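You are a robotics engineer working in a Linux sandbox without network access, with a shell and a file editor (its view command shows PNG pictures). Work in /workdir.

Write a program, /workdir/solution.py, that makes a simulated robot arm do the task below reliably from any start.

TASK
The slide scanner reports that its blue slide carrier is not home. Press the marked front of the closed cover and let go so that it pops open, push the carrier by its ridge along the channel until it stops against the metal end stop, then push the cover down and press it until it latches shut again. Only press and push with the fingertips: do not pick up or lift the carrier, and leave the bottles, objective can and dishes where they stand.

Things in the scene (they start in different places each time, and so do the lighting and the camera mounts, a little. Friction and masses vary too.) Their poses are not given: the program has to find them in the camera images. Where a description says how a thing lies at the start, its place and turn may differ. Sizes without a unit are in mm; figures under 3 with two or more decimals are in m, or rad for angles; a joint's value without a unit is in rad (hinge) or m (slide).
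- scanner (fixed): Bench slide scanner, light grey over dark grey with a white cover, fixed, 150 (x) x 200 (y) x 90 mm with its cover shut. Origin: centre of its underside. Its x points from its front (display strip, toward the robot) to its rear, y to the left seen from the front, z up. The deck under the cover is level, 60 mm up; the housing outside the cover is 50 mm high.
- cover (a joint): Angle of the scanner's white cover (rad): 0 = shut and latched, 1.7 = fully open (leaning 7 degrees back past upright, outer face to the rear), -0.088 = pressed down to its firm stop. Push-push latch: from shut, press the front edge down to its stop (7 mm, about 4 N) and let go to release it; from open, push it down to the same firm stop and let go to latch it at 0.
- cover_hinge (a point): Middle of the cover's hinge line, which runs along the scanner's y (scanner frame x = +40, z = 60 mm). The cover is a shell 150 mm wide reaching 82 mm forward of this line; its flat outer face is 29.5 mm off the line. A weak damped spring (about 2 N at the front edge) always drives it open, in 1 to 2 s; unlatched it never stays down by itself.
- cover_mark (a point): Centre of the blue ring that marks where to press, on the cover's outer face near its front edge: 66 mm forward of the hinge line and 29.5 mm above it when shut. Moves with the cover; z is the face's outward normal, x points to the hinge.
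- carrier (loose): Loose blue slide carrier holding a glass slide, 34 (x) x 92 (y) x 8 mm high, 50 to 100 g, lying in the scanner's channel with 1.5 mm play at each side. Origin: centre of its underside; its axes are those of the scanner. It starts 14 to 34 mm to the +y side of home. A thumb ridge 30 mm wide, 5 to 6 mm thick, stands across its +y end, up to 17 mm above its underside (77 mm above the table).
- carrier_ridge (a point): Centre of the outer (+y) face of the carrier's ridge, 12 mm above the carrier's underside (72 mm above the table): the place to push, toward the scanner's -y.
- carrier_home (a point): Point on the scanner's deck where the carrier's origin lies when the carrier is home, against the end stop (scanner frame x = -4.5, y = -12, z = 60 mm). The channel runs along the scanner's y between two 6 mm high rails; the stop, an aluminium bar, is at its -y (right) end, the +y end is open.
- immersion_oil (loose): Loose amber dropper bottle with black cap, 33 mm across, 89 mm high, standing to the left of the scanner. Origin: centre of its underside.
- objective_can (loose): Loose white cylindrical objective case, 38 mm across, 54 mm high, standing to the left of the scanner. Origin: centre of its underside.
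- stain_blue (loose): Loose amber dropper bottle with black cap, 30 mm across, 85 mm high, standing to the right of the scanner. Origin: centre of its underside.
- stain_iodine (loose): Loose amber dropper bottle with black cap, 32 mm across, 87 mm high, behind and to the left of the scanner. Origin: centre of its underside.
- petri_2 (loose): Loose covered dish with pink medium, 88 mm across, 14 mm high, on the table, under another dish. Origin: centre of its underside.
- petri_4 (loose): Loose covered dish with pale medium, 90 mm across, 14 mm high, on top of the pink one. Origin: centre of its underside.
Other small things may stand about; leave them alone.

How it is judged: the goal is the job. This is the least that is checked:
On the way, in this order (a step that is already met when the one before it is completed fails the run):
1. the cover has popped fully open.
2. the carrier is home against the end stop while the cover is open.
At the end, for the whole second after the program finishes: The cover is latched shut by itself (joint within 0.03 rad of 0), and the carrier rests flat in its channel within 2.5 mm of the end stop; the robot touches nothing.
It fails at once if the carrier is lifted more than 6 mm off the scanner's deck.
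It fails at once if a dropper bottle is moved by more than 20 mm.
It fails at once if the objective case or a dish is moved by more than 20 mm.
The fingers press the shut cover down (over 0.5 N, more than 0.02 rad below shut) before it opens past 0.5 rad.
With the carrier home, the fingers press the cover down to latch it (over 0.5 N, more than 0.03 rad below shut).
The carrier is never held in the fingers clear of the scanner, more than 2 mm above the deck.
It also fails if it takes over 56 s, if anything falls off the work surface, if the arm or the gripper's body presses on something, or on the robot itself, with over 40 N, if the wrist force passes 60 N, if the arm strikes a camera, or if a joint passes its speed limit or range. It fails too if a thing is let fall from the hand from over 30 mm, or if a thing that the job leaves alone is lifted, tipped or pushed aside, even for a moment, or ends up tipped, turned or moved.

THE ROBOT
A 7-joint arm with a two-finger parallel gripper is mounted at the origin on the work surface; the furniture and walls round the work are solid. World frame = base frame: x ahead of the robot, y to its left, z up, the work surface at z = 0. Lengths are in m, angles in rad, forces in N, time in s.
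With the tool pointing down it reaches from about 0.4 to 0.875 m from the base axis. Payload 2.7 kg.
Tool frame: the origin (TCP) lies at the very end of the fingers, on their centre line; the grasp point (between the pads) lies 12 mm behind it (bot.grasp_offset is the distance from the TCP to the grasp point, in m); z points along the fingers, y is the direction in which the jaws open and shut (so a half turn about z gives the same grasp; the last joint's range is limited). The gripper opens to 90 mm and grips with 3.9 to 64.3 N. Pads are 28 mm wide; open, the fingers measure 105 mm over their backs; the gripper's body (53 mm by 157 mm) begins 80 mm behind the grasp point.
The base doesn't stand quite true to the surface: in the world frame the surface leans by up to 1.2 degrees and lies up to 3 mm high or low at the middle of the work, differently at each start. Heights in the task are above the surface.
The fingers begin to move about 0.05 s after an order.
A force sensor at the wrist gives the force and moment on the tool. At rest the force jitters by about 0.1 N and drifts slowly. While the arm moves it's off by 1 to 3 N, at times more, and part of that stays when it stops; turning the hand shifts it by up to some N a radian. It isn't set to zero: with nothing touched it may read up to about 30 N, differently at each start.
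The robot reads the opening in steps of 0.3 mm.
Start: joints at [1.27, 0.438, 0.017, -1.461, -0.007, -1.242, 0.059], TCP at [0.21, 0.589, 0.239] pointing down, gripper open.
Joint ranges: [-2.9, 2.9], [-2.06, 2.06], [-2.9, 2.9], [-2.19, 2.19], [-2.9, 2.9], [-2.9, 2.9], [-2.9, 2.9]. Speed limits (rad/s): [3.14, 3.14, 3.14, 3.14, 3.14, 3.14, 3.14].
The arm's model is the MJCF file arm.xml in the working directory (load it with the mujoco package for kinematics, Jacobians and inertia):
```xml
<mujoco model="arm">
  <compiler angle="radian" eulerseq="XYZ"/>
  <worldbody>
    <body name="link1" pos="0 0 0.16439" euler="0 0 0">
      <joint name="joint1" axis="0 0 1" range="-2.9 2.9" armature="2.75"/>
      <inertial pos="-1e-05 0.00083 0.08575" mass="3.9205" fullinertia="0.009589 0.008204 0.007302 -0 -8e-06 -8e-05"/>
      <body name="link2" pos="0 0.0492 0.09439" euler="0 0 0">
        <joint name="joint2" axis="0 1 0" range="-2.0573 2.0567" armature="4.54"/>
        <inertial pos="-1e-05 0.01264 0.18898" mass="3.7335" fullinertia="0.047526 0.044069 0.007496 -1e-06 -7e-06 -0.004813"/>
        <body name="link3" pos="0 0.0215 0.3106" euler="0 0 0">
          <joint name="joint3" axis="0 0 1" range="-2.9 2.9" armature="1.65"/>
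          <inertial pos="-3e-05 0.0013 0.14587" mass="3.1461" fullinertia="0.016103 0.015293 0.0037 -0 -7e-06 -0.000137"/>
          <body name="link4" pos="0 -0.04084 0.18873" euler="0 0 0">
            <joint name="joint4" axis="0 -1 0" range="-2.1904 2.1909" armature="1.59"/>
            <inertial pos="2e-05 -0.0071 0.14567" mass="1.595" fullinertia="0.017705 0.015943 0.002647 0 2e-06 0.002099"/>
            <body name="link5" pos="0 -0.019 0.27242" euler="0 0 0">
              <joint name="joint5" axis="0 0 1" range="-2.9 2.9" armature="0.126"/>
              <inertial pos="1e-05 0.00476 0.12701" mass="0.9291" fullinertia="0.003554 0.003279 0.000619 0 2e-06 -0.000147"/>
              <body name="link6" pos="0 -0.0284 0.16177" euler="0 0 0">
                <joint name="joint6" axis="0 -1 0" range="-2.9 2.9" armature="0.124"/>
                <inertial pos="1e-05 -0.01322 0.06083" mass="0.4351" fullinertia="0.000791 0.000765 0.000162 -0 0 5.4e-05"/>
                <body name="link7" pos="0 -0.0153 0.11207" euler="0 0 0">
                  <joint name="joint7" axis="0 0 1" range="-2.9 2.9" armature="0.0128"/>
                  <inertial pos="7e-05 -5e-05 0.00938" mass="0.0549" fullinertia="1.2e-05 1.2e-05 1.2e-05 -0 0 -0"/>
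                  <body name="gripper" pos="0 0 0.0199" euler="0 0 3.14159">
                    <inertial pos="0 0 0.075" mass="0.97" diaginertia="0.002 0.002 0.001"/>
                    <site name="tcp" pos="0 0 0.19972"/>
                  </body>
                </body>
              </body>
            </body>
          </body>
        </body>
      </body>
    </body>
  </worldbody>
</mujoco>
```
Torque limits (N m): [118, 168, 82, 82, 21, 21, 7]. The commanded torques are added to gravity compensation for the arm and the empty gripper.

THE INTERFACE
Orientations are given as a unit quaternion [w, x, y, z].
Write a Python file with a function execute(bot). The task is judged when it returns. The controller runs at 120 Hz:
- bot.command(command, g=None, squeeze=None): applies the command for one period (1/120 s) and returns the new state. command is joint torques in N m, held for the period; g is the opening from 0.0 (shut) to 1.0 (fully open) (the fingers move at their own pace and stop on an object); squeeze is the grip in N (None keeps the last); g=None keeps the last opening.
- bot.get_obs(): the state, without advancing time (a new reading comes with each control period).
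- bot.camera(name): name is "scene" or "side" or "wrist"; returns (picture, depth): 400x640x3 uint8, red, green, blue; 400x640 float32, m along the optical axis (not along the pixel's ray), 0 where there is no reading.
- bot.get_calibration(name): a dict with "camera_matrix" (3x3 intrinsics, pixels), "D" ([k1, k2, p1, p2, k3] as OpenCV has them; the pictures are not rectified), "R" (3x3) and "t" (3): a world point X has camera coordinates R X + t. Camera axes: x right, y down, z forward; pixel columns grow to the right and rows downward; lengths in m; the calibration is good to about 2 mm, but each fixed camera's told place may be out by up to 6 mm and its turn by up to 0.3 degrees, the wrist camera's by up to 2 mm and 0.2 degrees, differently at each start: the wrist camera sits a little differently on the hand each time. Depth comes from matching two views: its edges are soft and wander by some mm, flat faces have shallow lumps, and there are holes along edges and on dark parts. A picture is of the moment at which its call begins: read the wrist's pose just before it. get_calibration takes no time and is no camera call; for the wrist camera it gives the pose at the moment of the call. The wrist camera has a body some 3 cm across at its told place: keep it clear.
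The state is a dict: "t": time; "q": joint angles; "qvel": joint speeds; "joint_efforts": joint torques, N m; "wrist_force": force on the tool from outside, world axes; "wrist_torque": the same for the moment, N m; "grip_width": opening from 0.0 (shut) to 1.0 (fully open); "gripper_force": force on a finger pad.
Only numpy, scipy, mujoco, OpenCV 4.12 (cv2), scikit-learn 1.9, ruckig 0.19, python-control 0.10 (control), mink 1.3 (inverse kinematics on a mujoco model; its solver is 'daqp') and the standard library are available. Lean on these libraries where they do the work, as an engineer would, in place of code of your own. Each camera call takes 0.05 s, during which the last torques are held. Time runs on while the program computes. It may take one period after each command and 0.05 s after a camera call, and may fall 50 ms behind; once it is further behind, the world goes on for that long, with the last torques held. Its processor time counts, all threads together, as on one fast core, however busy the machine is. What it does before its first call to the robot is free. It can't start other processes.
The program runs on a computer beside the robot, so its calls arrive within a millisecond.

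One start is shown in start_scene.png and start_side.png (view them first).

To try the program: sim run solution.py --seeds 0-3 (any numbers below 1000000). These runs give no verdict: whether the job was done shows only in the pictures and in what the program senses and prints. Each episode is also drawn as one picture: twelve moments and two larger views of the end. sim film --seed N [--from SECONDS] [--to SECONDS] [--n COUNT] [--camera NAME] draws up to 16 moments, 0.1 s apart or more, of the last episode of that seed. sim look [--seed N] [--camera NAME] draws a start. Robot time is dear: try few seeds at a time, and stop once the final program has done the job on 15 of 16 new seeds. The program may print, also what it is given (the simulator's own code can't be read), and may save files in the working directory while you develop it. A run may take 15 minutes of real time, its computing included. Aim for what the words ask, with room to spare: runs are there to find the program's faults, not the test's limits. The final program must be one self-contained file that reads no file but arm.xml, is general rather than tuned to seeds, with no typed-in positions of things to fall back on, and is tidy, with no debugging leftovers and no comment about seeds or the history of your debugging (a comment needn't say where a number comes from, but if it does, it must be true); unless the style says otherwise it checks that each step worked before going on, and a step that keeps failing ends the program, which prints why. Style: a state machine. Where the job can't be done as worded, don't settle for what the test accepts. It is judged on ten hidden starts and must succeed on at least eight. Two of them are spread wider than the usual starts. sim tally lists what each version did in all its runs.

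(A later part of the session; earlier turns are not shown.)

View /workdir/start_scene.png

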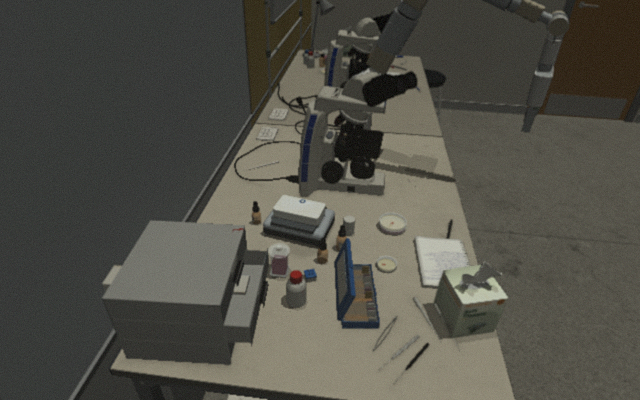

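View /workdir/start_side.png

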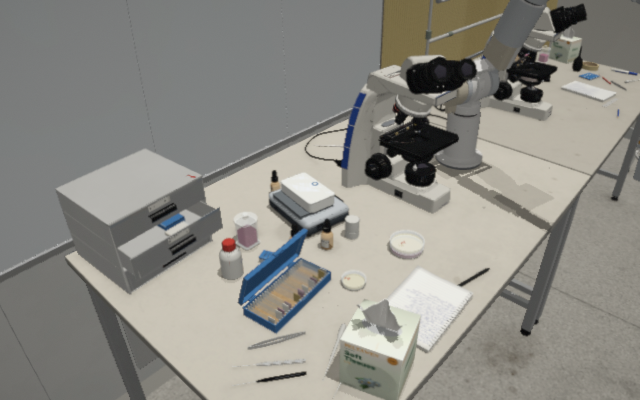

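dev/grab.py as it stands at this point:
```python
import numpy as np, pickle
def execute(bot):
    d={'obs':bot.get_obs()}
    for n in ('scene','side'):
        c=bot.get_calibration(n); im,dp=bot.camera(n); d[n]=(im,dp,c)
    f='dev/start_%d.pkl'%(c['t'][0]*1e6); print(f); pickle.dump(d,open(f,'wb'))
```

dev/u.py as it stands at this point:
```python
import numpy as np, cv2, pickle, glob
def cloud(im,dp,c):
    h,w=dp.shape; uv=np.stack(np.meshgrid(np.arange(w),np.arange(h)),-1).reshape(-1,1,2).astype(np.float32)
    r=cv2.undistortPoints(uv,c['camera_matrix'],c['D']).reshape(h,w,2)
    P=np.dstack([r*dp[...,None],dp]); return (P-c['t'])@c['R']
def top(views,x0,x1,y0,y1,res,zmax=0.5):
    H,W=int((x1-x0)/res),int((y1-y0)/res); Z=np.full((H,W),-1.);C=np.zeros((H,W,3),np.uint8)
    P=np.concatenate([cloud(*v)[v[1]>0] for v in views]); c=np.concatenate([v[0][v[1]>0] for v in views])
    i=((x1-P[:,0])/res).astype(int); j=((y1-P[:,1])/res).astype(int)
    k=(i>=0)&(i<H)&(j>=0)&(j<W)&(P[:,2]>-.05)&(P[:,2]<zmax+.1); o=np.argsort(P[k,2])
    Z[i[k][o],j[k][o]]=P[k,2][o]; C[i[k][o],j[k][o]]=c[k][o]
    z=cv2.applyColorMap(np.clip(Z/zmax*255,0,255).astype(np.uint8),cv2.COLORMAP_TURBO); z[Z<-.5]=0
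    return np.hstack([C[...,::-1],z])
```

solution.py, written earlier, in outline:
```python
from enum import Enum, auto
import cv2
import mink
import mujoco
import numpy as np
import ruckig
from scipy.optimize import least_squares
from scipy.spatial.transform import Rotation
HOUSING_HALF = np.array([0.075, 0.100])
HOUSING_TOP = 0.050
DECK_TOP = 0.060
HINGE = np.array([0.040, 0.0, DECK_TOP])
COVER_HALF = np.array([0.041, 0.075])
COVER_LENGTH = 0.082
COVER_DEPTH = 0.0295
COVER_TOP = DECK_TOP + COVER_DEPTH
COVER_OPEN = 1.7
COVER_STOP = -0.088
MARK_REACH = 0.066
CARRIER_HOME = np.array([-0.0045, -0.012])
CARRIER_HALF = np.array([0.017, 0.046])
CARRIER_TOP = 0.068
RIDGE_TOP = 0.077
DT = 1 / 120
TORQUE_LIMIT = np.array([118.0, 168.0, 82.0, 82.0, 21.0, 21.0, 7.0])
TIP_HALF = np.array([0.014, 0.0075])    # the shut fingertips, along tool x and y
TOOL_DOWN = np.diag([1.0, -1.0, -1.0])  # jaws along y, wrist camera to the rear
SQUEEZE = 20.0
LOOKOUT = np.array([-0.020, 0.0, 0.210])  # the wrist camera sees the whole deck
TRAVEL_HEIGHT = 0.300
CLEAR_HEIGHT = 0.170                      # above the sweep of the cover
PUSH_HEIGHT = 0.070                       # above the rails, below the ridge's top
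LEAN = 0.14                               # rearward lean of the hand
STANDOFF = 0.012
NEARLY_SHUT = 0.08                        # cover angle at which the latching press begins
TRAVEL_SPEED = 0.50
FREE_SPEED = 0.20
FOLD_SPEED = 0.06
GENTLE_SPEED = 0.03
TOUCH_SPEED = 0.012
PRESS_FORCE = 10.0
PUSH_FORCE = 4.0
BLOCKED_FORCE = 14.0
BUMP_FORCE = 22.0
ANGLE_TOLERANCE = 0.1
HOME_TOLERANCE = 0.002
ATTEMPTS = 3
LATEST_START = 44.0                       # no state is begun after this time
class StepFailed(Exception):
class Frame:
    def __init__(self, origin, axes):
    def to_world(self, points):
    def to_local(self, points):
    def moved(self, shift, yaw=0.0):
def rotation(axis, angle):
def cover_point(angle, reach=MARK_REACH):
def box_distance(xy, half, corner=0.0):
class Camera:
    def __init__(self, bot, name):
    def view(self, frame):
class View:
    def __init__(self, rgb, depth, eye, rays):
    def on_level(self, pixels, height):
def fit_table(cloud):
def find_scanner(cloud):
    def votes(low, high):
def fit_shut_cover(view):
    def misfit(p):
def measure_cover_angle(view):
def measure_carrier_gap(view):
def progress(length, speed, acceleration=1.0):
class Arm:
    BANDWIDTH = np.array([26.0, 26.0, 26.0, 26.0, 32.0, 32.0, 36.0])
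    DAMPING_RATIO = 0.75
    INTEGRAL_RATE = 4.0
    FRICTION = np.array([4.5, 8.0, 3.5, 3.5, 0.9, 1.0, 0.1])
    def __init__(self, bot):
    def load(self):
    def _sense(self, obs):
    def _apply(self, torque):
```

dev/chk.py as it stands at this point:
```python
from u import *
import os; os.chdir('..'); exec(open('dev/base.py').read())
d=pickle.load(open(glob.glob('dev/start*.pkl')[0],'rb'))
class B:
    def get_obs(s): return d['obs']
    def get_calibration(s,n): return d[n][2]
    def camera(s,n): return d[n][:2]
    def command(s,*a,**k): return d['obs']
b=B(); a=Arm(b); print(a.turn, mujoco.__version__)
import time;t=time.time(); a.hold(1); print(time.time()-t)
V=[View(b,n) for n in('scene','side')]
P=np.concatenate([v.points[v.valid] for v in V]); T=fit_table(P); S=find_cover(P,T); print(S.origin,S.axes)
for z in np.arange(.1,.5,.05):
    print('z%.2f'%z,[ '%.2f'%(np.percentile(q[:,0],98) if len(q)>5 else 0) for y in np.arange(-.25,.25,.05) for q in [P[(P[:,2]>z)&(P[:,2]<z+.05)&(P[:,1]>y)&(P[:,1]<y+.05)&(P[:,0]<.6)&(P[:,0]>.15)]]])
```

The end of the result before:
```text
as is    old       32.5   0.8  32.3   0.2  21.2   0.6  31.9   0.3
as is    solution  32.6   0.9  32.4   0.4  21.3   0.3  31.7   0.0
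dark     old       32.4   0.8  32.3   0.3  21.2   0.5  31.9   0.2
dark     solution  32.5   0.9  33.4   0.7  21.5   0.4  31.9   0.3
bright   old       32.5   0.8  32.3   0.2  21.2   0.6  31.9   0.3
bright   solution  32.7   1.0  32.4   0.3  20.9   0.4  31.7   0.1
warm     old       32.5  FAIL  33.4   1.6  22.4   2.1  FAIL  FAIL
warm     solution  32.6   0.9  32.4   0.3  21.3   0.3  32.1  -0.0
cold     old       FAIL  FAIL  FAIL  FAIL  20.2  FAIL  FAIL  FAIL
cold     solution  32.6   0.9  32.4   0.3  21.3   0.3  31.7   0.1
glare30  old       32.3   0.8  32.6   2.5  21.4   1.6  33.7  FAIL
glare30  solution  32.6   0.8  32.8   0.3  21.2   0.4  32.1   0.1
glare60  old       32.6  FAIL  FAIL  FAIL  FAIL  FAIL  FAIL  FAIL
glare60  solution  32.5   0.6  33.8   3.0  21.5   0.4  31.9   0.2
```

```bash
cd /workdir; sed -n '/^class State/,$p' solution.py; sim run solution.py --seeds 100-103
```

```text
class State(Enum):
    FIND_SCANNER = auto()
    MEASURE_SCANNER = auto()
    OPEN_COVER = auto()
    PUSH_CARRIER = auto()
    CLOSE_COVER = auto()
    DONE = auto()


class Job:
    """Each state's method returns the next state, or raises StepFailed to be tried again."""

    def __init__(self, bot):
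        self.bot = bot
        self.cameras = {name: Camera(bot, name) for name in ("scene", "side", "wrist")}
        self.arm = Arm(bot)
        self.scanner = None
        self.camera_error = 0.0  # how much too high the wrist camera sees things

    def run(self):
        steps = {State.FIND_SCANNER: self.find_scanner,
                 State.MEASURE_SCANNER: self.measure_scanner,
                 State.OPEN_COVER: self.open_cover,
                 State.PUSH_CARRIER: self.push_carrier,
                 State.CLOSE_COVER: self.close_cover}
        state, failures = State.FIND_SCANNER, 0
        while state is not State.DONE:
            if self.bot.get_obs()["t"] > LATEST_START:
                print(f"Stopped: no time is left for {state.name}.")
                return
            try:
                state, failures = steps[state](), 0
            except StepFailed as reason:
                failures += 1
                print(f"{state.name} failed (attempt {failures} of {ATTEMPTS}): {reason}.")
                if not self.withdraw() or failures == ATTEMPTS:
                    print(f"Stopped in {state.name}: {reason}.")
                    return
        print("Done: the carrier is home and the cover is latched.")

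    # States.

    def find_scanner(self):
        self.arm.relax()
        world = Frame(np.zeros(3), np.eye(3))
        self.scanner = find_scanner(np.vstack([self.cameras[name].view(world).cloud
                                               for name in ("scene", "side")]))
        self.arm.swing(self.scanner.to_world([0.0, 0.0, TRAVEL_HEIGHT]), TRAVEL_SPEED, self.attitude())
        self.arm.tare()
        return State.MEASURE_SCANNER

    def measure_scanner(self):
        for _ in range(3):
            shift, yaw = fit_shut_cover(self.look())
            self.scanner = self.scanner.moved(shift, yaw)
            if np.linalg.norm(shift) < 0.002 and abs(yaw) < 0.02:
                return State.OPEN_COVER
        raise StepFailed("successive pictures disagree on the scanner's place")

    def open_cover(self):
        stop_height = expected_height = cover_point(COVER_STOP)[2]
        if measure_cover_angle(self.look()) < ANGLE_TOLERANCE:
            start = STANDOFF / MARK_REACH
            self.move(cover_point(start))
            self.arm.tare()
            stop_height = self.press_cover(start)
        angle = self.settled_cover_angle()
        if angle < COVER_OPEN - ANGLE_TOLERANCE:
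            raise StepFailed(f"the cover stays at {angle:.2f} rad")
        print(f"The cover is open, seen at {angle:.2f} rad.")
        # The firm stop gives the scanner's height free of the camera's error.
        self.camera_error = expected_height - stop_height
        self.scanner = self.scanner.moved([0.0, 0.0, -self.camera_error])
        return State.PUSH_CARRIER

    def push_carrier(self):
        gap = measure_carrier_gap(self.look())
        print(f"The carrier is {1000 * gap:.1f} mm from home.")
        x = CARRIER_HOME[0]
        home_y = CARRIER_HOME[1] + CARRIER_HALF[1] + TIP_HALF[1]
        start_y = home_y + gap + STANDOFF
        # The lean keeps the wrist away from tall things in front of the scanner.
        self.move([x, start_y, CLEAR_HEIGHT], lean=LEAN)
        self.move([x, start_y, RIDGE_TOP + STANDOFF], lean=LEAN)
        self.lower([x, start_y, PUSH_HEIGHT])
        stopped = self.move([x, home_y - 0.008, PUSH_HEIGHT], TOUCH_SPEED, LEAN,
                            until=lambda: self.load()[1] > PUSH_FORCE)
        self.arm.hold(0.15)
        # Back off first, so that the rising fingers cannot drag the ridge up.
        clear_y = self.tip()[1] + STANDOFF
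        self.move([x, clear_y, PUSH_HEIGHT], GENTLE_SPEED, LEAN)
        self.move([x, clear_y, CLEAR_HEIGHT], lean=LEAN)
        gap = measure_carrier_gap(self.look())
        if not stopped:
            raise StepFailed("the end stop was not felt")
        if gap > HOME_TOLERANCE:
            raise StepFailed(f"the carrier stopped {1000 * gap:.1f} mm short of home")
        print(f"The carrier is against the end stop, seen {1000 * gap:+.1f} mm from home.")
        return State.CLOSE_COVER

    def close_cover(self):
        if measure_cover_angle(self.look()) > ANGLE_TOLERANCE:
            self.fold_cover()
            self.press_cover(NEARLY_SHUT)
        angle = self.settled_cover_angle()
        if angle > ANGLE_TOLERANCE:
            raise StepFailed(f"the cover did not latch and is at {angle:.2f} rad")
        print(f"The cover stays shut, seen at {angle:+.2f} rad.")
        return State.DONE

    # Actions and readings, in the scanner's frame.

    def tip(self):
        return self.scanner.to_local(self.arm.tip)

    def load(self):
        return self.arm.load @ self.scanner.axes

    def attitude(self, lean=0.0):
        return self.scanner.axes @ rotation("y", lean) @ TOOL_DOWN

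    def move(self, goal, speed=FREE_SPEED, lean=0.0, until=None):
        return self.arm.move(self.scanner.to_world(goal), speed, self.attitude(lean), until)

    def sweep(self, tip_at, start, end, speed, until=None):
        """Move with the cover between two of its angles, ending with the hand upright."""
        return self.arm.follow(lambda s: self.scanner.to_world(tip_at(start + s * (end - start))),
                               speed, self.attitude(), until)

    def lower(self, goal):
        """Lower the leaning fingers gently to a place that should be free."""
        self.arm.tare()
        if self.move(goal, GENTLE_SPEED, LEAN, until=lambda: self.load()[2] > PUSH_FORCE):
            raise StepFailed("the fingers landed on something on their way down")
        self.arm.tare()

    def fold_cover(self):
        """Reach behind the open cover and push it round until it is nearly shut."""
        def tip_at(angle):
            # The fingertips' front edge starts on the mark and their centre ends on it.
            # They creep forward on the way, so their friction helps the cover down.
            return cover_point(angle) + [TIP_HALF[0] * np.sin(angle - NEARLY_SHUT), 0.0, 0.0]

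        behind = tip_at(COVER_OPEN) + [STANDOFF, 0.0, 0.0]
        self.move([*behind[:2], CLEAR_HEIGHT], lean=LEAN)
        self.move([*behind[:2], DECK_TOP + COVER_LENGTH + STANDOFF], lean=LEAN)
        self.lower(behind)
        self.move(tip_at(COVER_OPEN), GENTLE_SPEED, LEAN)
        if self.sweep(tip_at, COVER_OPEN, NEARLY_SHUT, FOLD_SPEED,
                      until=lambda: np.linalg.norm(self.load()) > BLOCKED_FORCE):
            raise StepFailed("something blocks the cover")

    def press_cover(self, start):
        """Press the mark down to the firm stop and ease off; return the tip's height at the stop."""
        def at_stop():
            hinge_moment = np.cross(self.tip() - HINGE, self.load())[1]
            return hinge_moment > PRESS_FORCE * MARK_REACH

        stopped = self.sweep(cover_point, start, 2 * COVER_STOP, TOUCH_SPEED, until=at_stop)
        self.arm.hold(0.2)
        height = self.tip()[2]
        self.move(cover_point(NEARLY_SHUT / 2), GENTLE_SPEED)
        if not stopped:
            raise StepFailed("the cover's firm stop was not felt")
        return height

    def look(self):
        self.move(LOOKOUT)
        self.arm.relax()
        return self.cameras["wrist"].view(self.scanner.moved([0.0, 0.0, self.camera_error]))

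    def settled_cover_angle(self):
        """Leave the cover to itself and watch until it has stopped moving."""
        angle = measure_cover_angle(self.look())
        for _ in range(6):
            self.arm.hold(0.2)
            previous, angle = angle, measure_cover_angle(self.look())
            if abs(angle - previous) < 0.025:
                return angle
        raise StepFailed("the cover does not come to rest")

    def withdraw(self):
        """Lift the hand clear of the scanner; return whether that was possible."""
        x, y, z = self.arm.target
        try:
            self.arm.hold(0.1)
            self.arm.move(np.array([x, y, max(z, LOOKOUT[2])]), FREE_SPEED)
        except StepFailed as reason:
            print(f"The hand cannot be lifted clear: {reason}.")
            return False
        return True


def execute(bot):
    Job(bot).run()
seed 100: ran (30.93 s, 0.27 s of it while the program computed)
  peaks (forces smoothed over 0.04 s; joint_speed as a share of its limit): {'wrist_N': 12.15, 'joint_speed': 0.29}
  printed:
    The cover is open, seen at 1.68 rad.
    The carrier is 25.3 mm from home.
    The carrier is against the end stop, seen -0.2 mm from home.
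    The cover stays shut, seen at +0.00 rad.
    Done: the carrier is home and the cover is latched.
seed 101: ran (31.84 s, 0.32 s of it while the program computed)
  peaks (forces smoothed over 0.04 s; joint_speed as a share of its limit): {'wrist_N': 11.69, 'joint_speed': 0.26}
  printed:
    The cover is open, seen at 1.69 rad.
    The carrier is 32.1 mm from home.
    The carrier is against the end stop, seen +0.1 mm from home.
    The cover stays shut, seen at +0.00 rad.
    Done: the carrier is home and the cover is latched.
seed 102: stopped at 20.79 s: the arm or the gripper's body pressed on something with over 40 N (arm upper on microscope_left_c10) (20.79 s, 0.33 s of it while the program computed)
  peaks (forces smoothed over 0.04 s; joint_speed as a share of its limit): {'wrist_N': 11.88, 'joint_speed': 0.33}
  printed:
    The cover is open, seen at 1.68 rad.
    The carrier is 23.3 mm from home.
    The carrier is against the end stop, seen +0.4 mm from home.
seed 103: ran (30.37 s, 0.34 s of it while the program computed)
  peaks (forces smoothed over 0.04 s; joint_speed as a share of its limit): {'wrist_N': 11.74, 'joint_speed': 0.26}
  printed:
    The cover is open, seen at 1.68 rad.
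    The carrier is 15.9 mm from home.
    The carrier is against the end stop, seen +0.4 mm from home.
    The cover stays shut, seen at +0.00 rad.
    Done: the carrier is home and the cover is latched.
seed 100 drawn, picture: /workdir/pics/film_13_100.png
seed 101 drawn, picture: /workdir/pics/film_13_101.png
seed 102 drawn, picture: /workdir/pics/film_13_102.png
seed 103 drawn, picture: /workdir/pics/film_13_103.png
4 run
```

```bash
cd /workdir; sim run dev/grab.py --seeds 102; cat > dev/mic.py <<'E'
import sys; sys.path[:0]=['.','dev']; sys.dont_write_bytecode=True
from u import *
import solution as so, matplotlib.pyplot as plt,os
fs=sorted(glob.glob('dev/start*.pkl'),key=os.path.getmtime)
f,a=plt.subplots(3,4,figsize=(20,13))
for i,fn in enumerate(fs):
    d=pickle.load(open(fn,'rb')); P=np.concatenate([cloud(*d[n])[d[n][1]>0] for n in('scene','side')]);C=np.concatenate([d[n][0][d[n][1]>0] for n in('scene','side')])
    S=so.find_scanner(P);print(fn,S.origin,np.arctan2(S.axes[1,0],S.axes[0,0]))
    m=(P[:,0]>.13)&(P[:,0]<.5)&(abs(P[:,1])<.25)&(P[:,2]>.2)&(P[:,2]<.5);p=P[m];o=np.argsort(p[:,2]);p=p[o];c=C[m][o]/255
    plt.colorbar(a[0,i].scatter(-p[:,1],p[:,0],c=p[:,2],s=5,cmap='turbo'));a[1,i].scatter(-p[:,1],p[:,2],c=c,s=5);a[2,i].scatter(p[:,0],p[:,2],c=p[:,1],s=5,cmap='turbo')
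for x in a.flat:x.grid();x.set_aspect(1)
plt.tight_layout();plt.savefig('dev/g.png',dpi=90)
E
python dev/mic.py
```

View /workdir/dev/g.png

View /workdir/pics/film_13_102.png

```text
seed 102: ran (1.4 s)
  peaks (forces smoothed over 0.04 s; joint_speed as a share of its limit): {'wrist_N': 0.11, 'joint_speed': 0.0}
  printed:
    dev/start_467973.pkl
1 run
dev/start_1799214787.pkl [ 0.53991943 -0.26999246 -0.00154459] 1.3340450125652598e-05
dev/start_487943.pkl [ 5.24984405e-01 -1.10001149e-01 -3.34744475e-04] -2.2236305126511357e-06
dev/start_467508.pkl [ 0.51998009 -0.30997705  0.00118191] -0.6108527839960811
dev/start_467973.pkl [ 0.61999929 -0.24998592 -0.00273592] -0.4363115764402199
```

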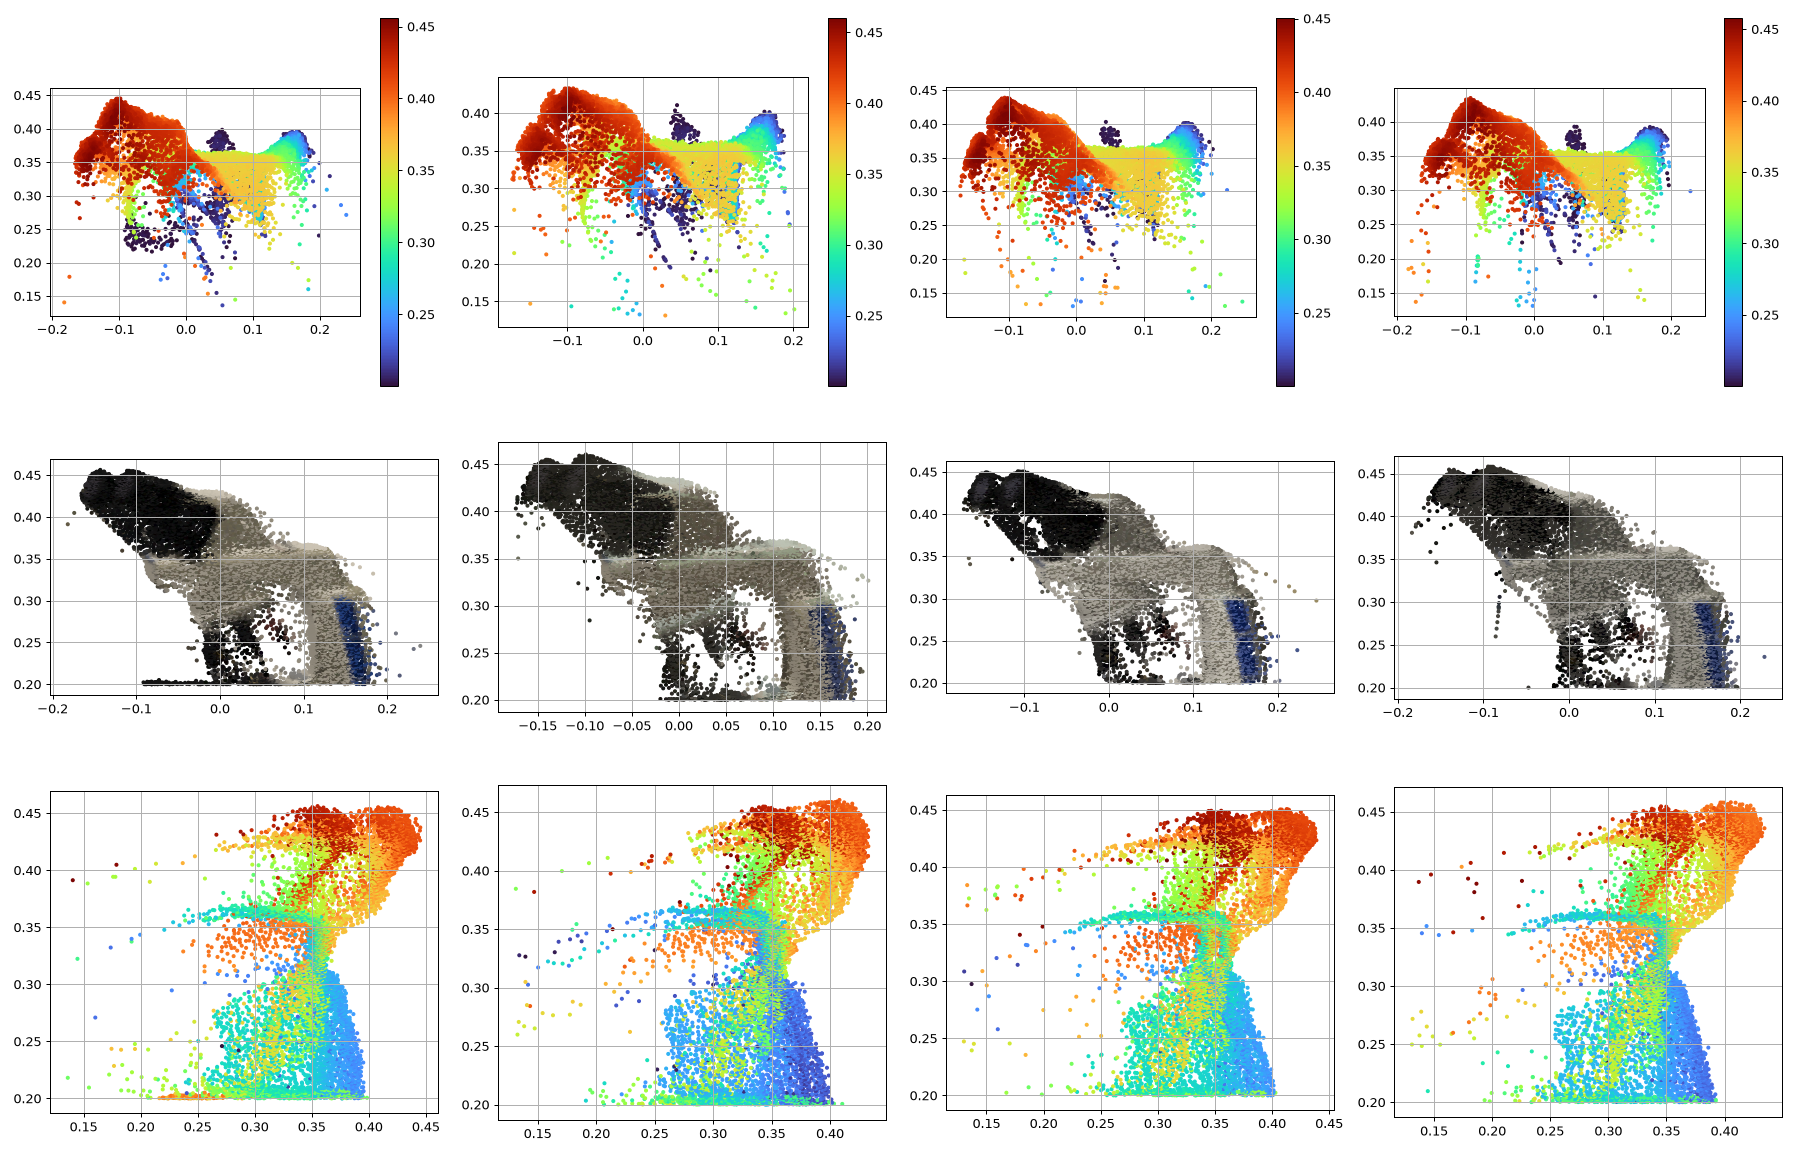

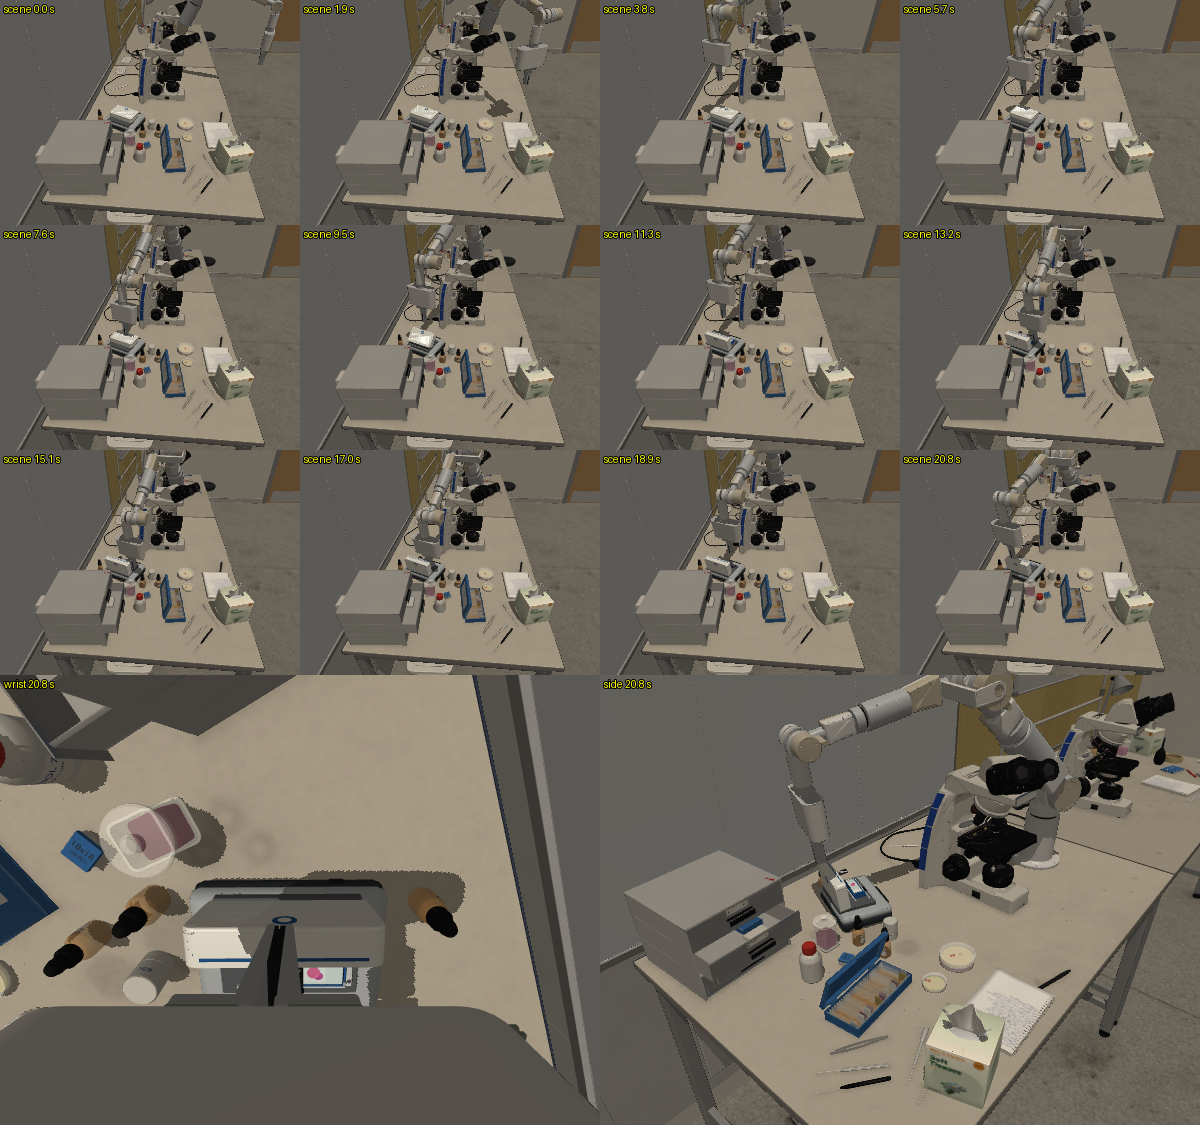

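```bash
cd /workdir; cat > dev/clr2.py <<'E'
import sys; sys.path[:0]=['.','dev']; sys.dont_write_bytecode=True
from u import *
from solution import *
from scipy.spatial import cKDTree
import itertools
M=[]
for fn in glob.glob('dev/start*.pkl'):
    d=pickle.load(open(fn,'rb')); P=np.concatenate([cloud(*d[n])[d[n][1]>0] for n in('scene','side')])
    M.append(P[(P[:,0]>.2)&(P[:,0]<.46)&(abs(P[:,1])<.25)&(P[:,2]>.12)&(P[:,2]<.48)])
    O=P[(P[:,0]>-.3)&(P[:,0]<.8)&(P[:,1]<-.22)&(P[:,1]>-.7)&(P[:,2]>.25)&(P[:,2]<.9)]; print('right side: y',np.percentile(O[:,1],[50,99,99.9]),'zmax',O[:,2].max())
M=np.vstack(M); M=M[cKDTree(M).query(M,k=8)[0][:,-1]<.008]; tree=cKDTree(M)
m=mujoco.MjModel.from_xml_path('arm.xml')
def solve(p,R,q3):
    q=d['obs']['q'].copy(); q[0]=-.3-.7*q3;q[2]=q3; c=mink.Configuration(m,q)
    t=mink.FrameTask('tcp','site',1,.3); t.set_target(mink.SE3.from_rotation_and_translation(mink.SO3.from_matrix(R),np.array(p)))
    pt=mink.PostureTask(m,[0,0,.05,0,0,0,0]);pt.set_target(q)
    for i in range(10): c.integrate_inplace(mink.solve_ik(c,[t,pt],1,'daqp',damping=1e-4),1)
    return c
def clear(c):
    X=c.data.xpos; Z=c.data.xmat.reshape(-1,3,3)[:,:,2]
    seg=[(X[3]-.31*Z[3],X[3]+.19*Z[3]),(X[5]-.27*Z[5],X[5]+.162*Z[5]),(X[7]-.112*Z[7],X[7]+.03*Z[7])]
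    return [tree.query(np.linspace(*v,40))[0].min() for v in seg]+[X[4,1],X[6,1],c.q[3],c.q[5]]
def at(x,y,yaw,p,lean,q3):
    S=Frame([x,y,0],rotation('z',yaw)); return clear(solve(S.to_world(p),S.axes@rotation('y',lean)@TOOL_DOWN,q3))
np.set_printoptions(precision=3,suppress=True,linewidth=150)
if __name__=='__main__':
  print('hit',np.array(at(.616,-.25,-.44,[.095,0,.173],.13,0)),'seed9',np.array(at(.594,-.178,-.1,[.104,0,.122],.14,0)))
  G=list(itertools.product([.5,.57,.62,.65],[-.09,-.17,-.25,-.36],[.1,-.3,-.7]))
  for name,p,lean in [('behind+',[.104,0,.122],.14),('behind0',[.104,0,.122],0),('behind-',[.107,0,.126],-.15),('behind--',[.11,0,.126],-.3),('push',[-.0045,.088,.07],.14),('push0',[-.0045,.088,.07],0),('press',[-.029,0,.083],0)]:
    for q3 in (0,.6,1.,1.3):
        R=np.array([at(*g,p,lean,q3) for g in G]); print(name,q3,R.min(0),'q6max %.2f'%R[:,-1].max(),G[R[:,0].argmin()],'upper by x',R[:,0].reshape(4,-1).min(1))
E
python dev/clr2.py
```

```text
right side: y [-0.54080555 -0.5330534  -0.53038232] zmax 0.6666640906225875
right side: y [-0.54050308 -0.5327459  -0.52990267] zmax 0.6891919524645319
right side: y [-0.54257317 -0.53413612 -0.53219844] zmax 0.675776058883983
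right side: y [-0.55132999 -0.54337985 -0.54173205] zmax 0.6878704266385505
hit [ 0.058  0.191  0.374 -0.102 -0.294 -0.914 -1.504] seed9 [ 0.061  0.179  0.337 -0.047 -0.178 -1.124 -1.348]
behind+ 0 [ 0.003  0.135  0.216 -0.193 -0.444 -1.539 -1.685] q6max -1.15 (0.65, -0.36, -0.3) upper by x [0.09  0.064 0.035 0.003]
behind+ 0.6 [ 0.031  0.156  0.216 -0.27  -0.442 -1.655 -1.685] q6max -1.16 (0.65, -0.36, -0.3) upper by x [0.115 0.085 0.056 0.031]
behind+ 1.0 [ 0.027  0.169  0.216 -0.339 -0.442 -1.722 -1.745] q6max -1.21 (0.65, -0.36, -0.3) upper by x [0.111 0.078 0.048 0.027]
behind+ 1.3 [ 0.02   0.158  0.216 -0.394 -0.442 -1.762 -1.829] q6max -1.31 (0.65, -0.36, -0.3) upper by x [0.111 0.078 0.046 0.02 ]
behind0 0 [ 0.049  0.148  0.197 -0.17  -0.414 -1.664 -1.388] q6max -0.98 (0.65, -0.25, -0.3) upper by x [0.107 0.081 0.063 0.049]
behind0 0.6 [ 0.071  0.154  0.197 -0.258 -0.412 -1.78  -1.409] q6max -0.99 (0.65, -0.36, -0.7) upper by x [0.135 0.109 0.087 0.071]
behind0 1.0 [ 0.06   0.159  0.197 -0.329 -0.412 -1.845 -1.494] q6max -1.06 (0.65, -0.36, -0.3) upper by x [0.13  0.102 0.077 0.06 ]
behind0 1.3 [ 0.058  0.164  0.197 -0.384 -0.412 -1.884 -1.607] q6max -1.16 (0.65, -0.36, -0.3) upper by x [0.13  0.101 0.076 0.058]
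behind- 0 [ 0.069  0.133  0.178 -0.15  -0.384 -1.788 -1.14 ] q6max -0.79 (0.65, -0.36, 0.1) upper by x [0.122 0.099 0.08  0.069]
behind- 0.6 [ 0.099  0.134  0.178 -0.246 -0.382 -1.903 -1.166] q6max -0.80 (0.65, -0.36, -0.7) upper by x [0.152 0.13  0.112 0.099]
behind- 1.0 [ 0.087  0.136  0.178 -0.319 -0.382 -1.966 -1.274] q6max -0.85 (0.65, -0.36, -0.3) upper by x [0.146 0.122 0.101 0.087]
behind- 1.3 [ 0.084  0.137  0.178 -0.379 -0.382 -2.002 -1.414] q6max -0.95 (0.65, -0.36, 0.1) upper by x [0.145 0.12  0.099 0.084]
behind-- 0 [ 0.084  0.104  0.15  -0.132 -0.355 -1.919 -0.941] q6max -0.57 (0.65, -0.36, 0.1) upper by x [0.135 0.113 0.095 0.084]
behind-- 0.6 [ 0.118  0.106  0.15  -0.236 -0.353 -2.032 -0.932] q6max -0.58 (0.65, -0.36, -0.7) upper by x [0.16  0.145 0.129 0.118]
behind-- 1.0 [ 0.107  0.107  0.15  -0.314 -0.353 -2.091 -1.066] q6max -0.62 (0.65, -0.36, -0.3) upper by x [0.152 0.137 0.119 0.107]
behind-- 1.3 [ 0.104  0.106  0.15  -0.376 -0.353 -2.124 -1.234] q6max -0.70 (0.65, -0.25, -0.3) upper by x [0.149 0.136 0.117 0.104]
push 0 [ 0.047  0.058  0.118 -0.116 -0.306 -1.889 -1.333] q6max -0.93 (0.65, -0.36, -0.7) upper by x [0.104 0.078 0.059 0.047]
push 0.6 [ 0.078  0.065  0.118 -0.224 -0.305 -2.001 -1.352] q6max -0.94 (0.65, -0.09, -0.7) upper by x [0.14  0.113 0.092 0.078]
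push 1.0 [ 0.068  0.065  0.118 -0.306 -0.304 -2.064 -1.445] q6max -1.00 (0.65, -0.36, -0.7) upper by x [0.13  0.104 0.082 0.068]
push 1.3 [ 0.058  0.065  0.118 -0.37  -0.305 -2.102 -1.574] q6max -1.10 (0.65, -0.17, -0.7) upper by x [0.125 0.094 0.071 0.058]
push0 0 [ 0.061  0.039  0.077 -0.098 -0.276 -2.003 -1.113] q6max -0.75 (0.65, -0.36, -0.7) upper by x [0.12  0.094 0.074 0.061]
push0 0.6 [ 0.093  0.035  0.077 -0.211 -0.275 -2.115 -1.148] q6max -0.76 (0.65, -0.09, -0.7) upper by x [0.152 0.127 0.107 0.093]
push0 1.0 [ 0.088  0.033  0.077 -0.295 -0.275 -2.178 -1.26 ] q6max -0.80 (0.65, -0.36, -0.7) upper by x [0.144 0.121 0.101 0.088]
push0 1.3 [ 0.073  0.038  0.084 -0.363 -0.275 -2.19  -1.412] q6max -0.89 (0.65, -0.17, -0.7) upper by x [0.138 0.11  0.087 0.073]
press 0 [ 0.092  0.067  0.083 -0.131 -0.35  -2.011 -1.064] q6max -0.77 (0.65, -0.36, -0.7) upper by x [0.14  0.12  0.103 0.092]
press 0.6 [ 0.127  0.067  0.083 -0.237 -0.348 -2.121 -1.097] q6max -0.78 (0.65, -0.36, 0.1) upper by x [0.159 0.151 0.136 0.127]
press 1.0 [ 0.117  0.067  0.083 -0.317 -0.348 -2.182 -1.203] q6max -0.81 (0.65, -0.36, -0.7) upper by x [0.151 0.144 0.128 0.117]
press 1.3 [ 0.112  0.071  0.083 -0.382 -0.348 -2.19  -1.353] q6max -0.88 (0.65, -0.17, -0.7) upper by x [0.149 0.143 0.125 0.112]
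```

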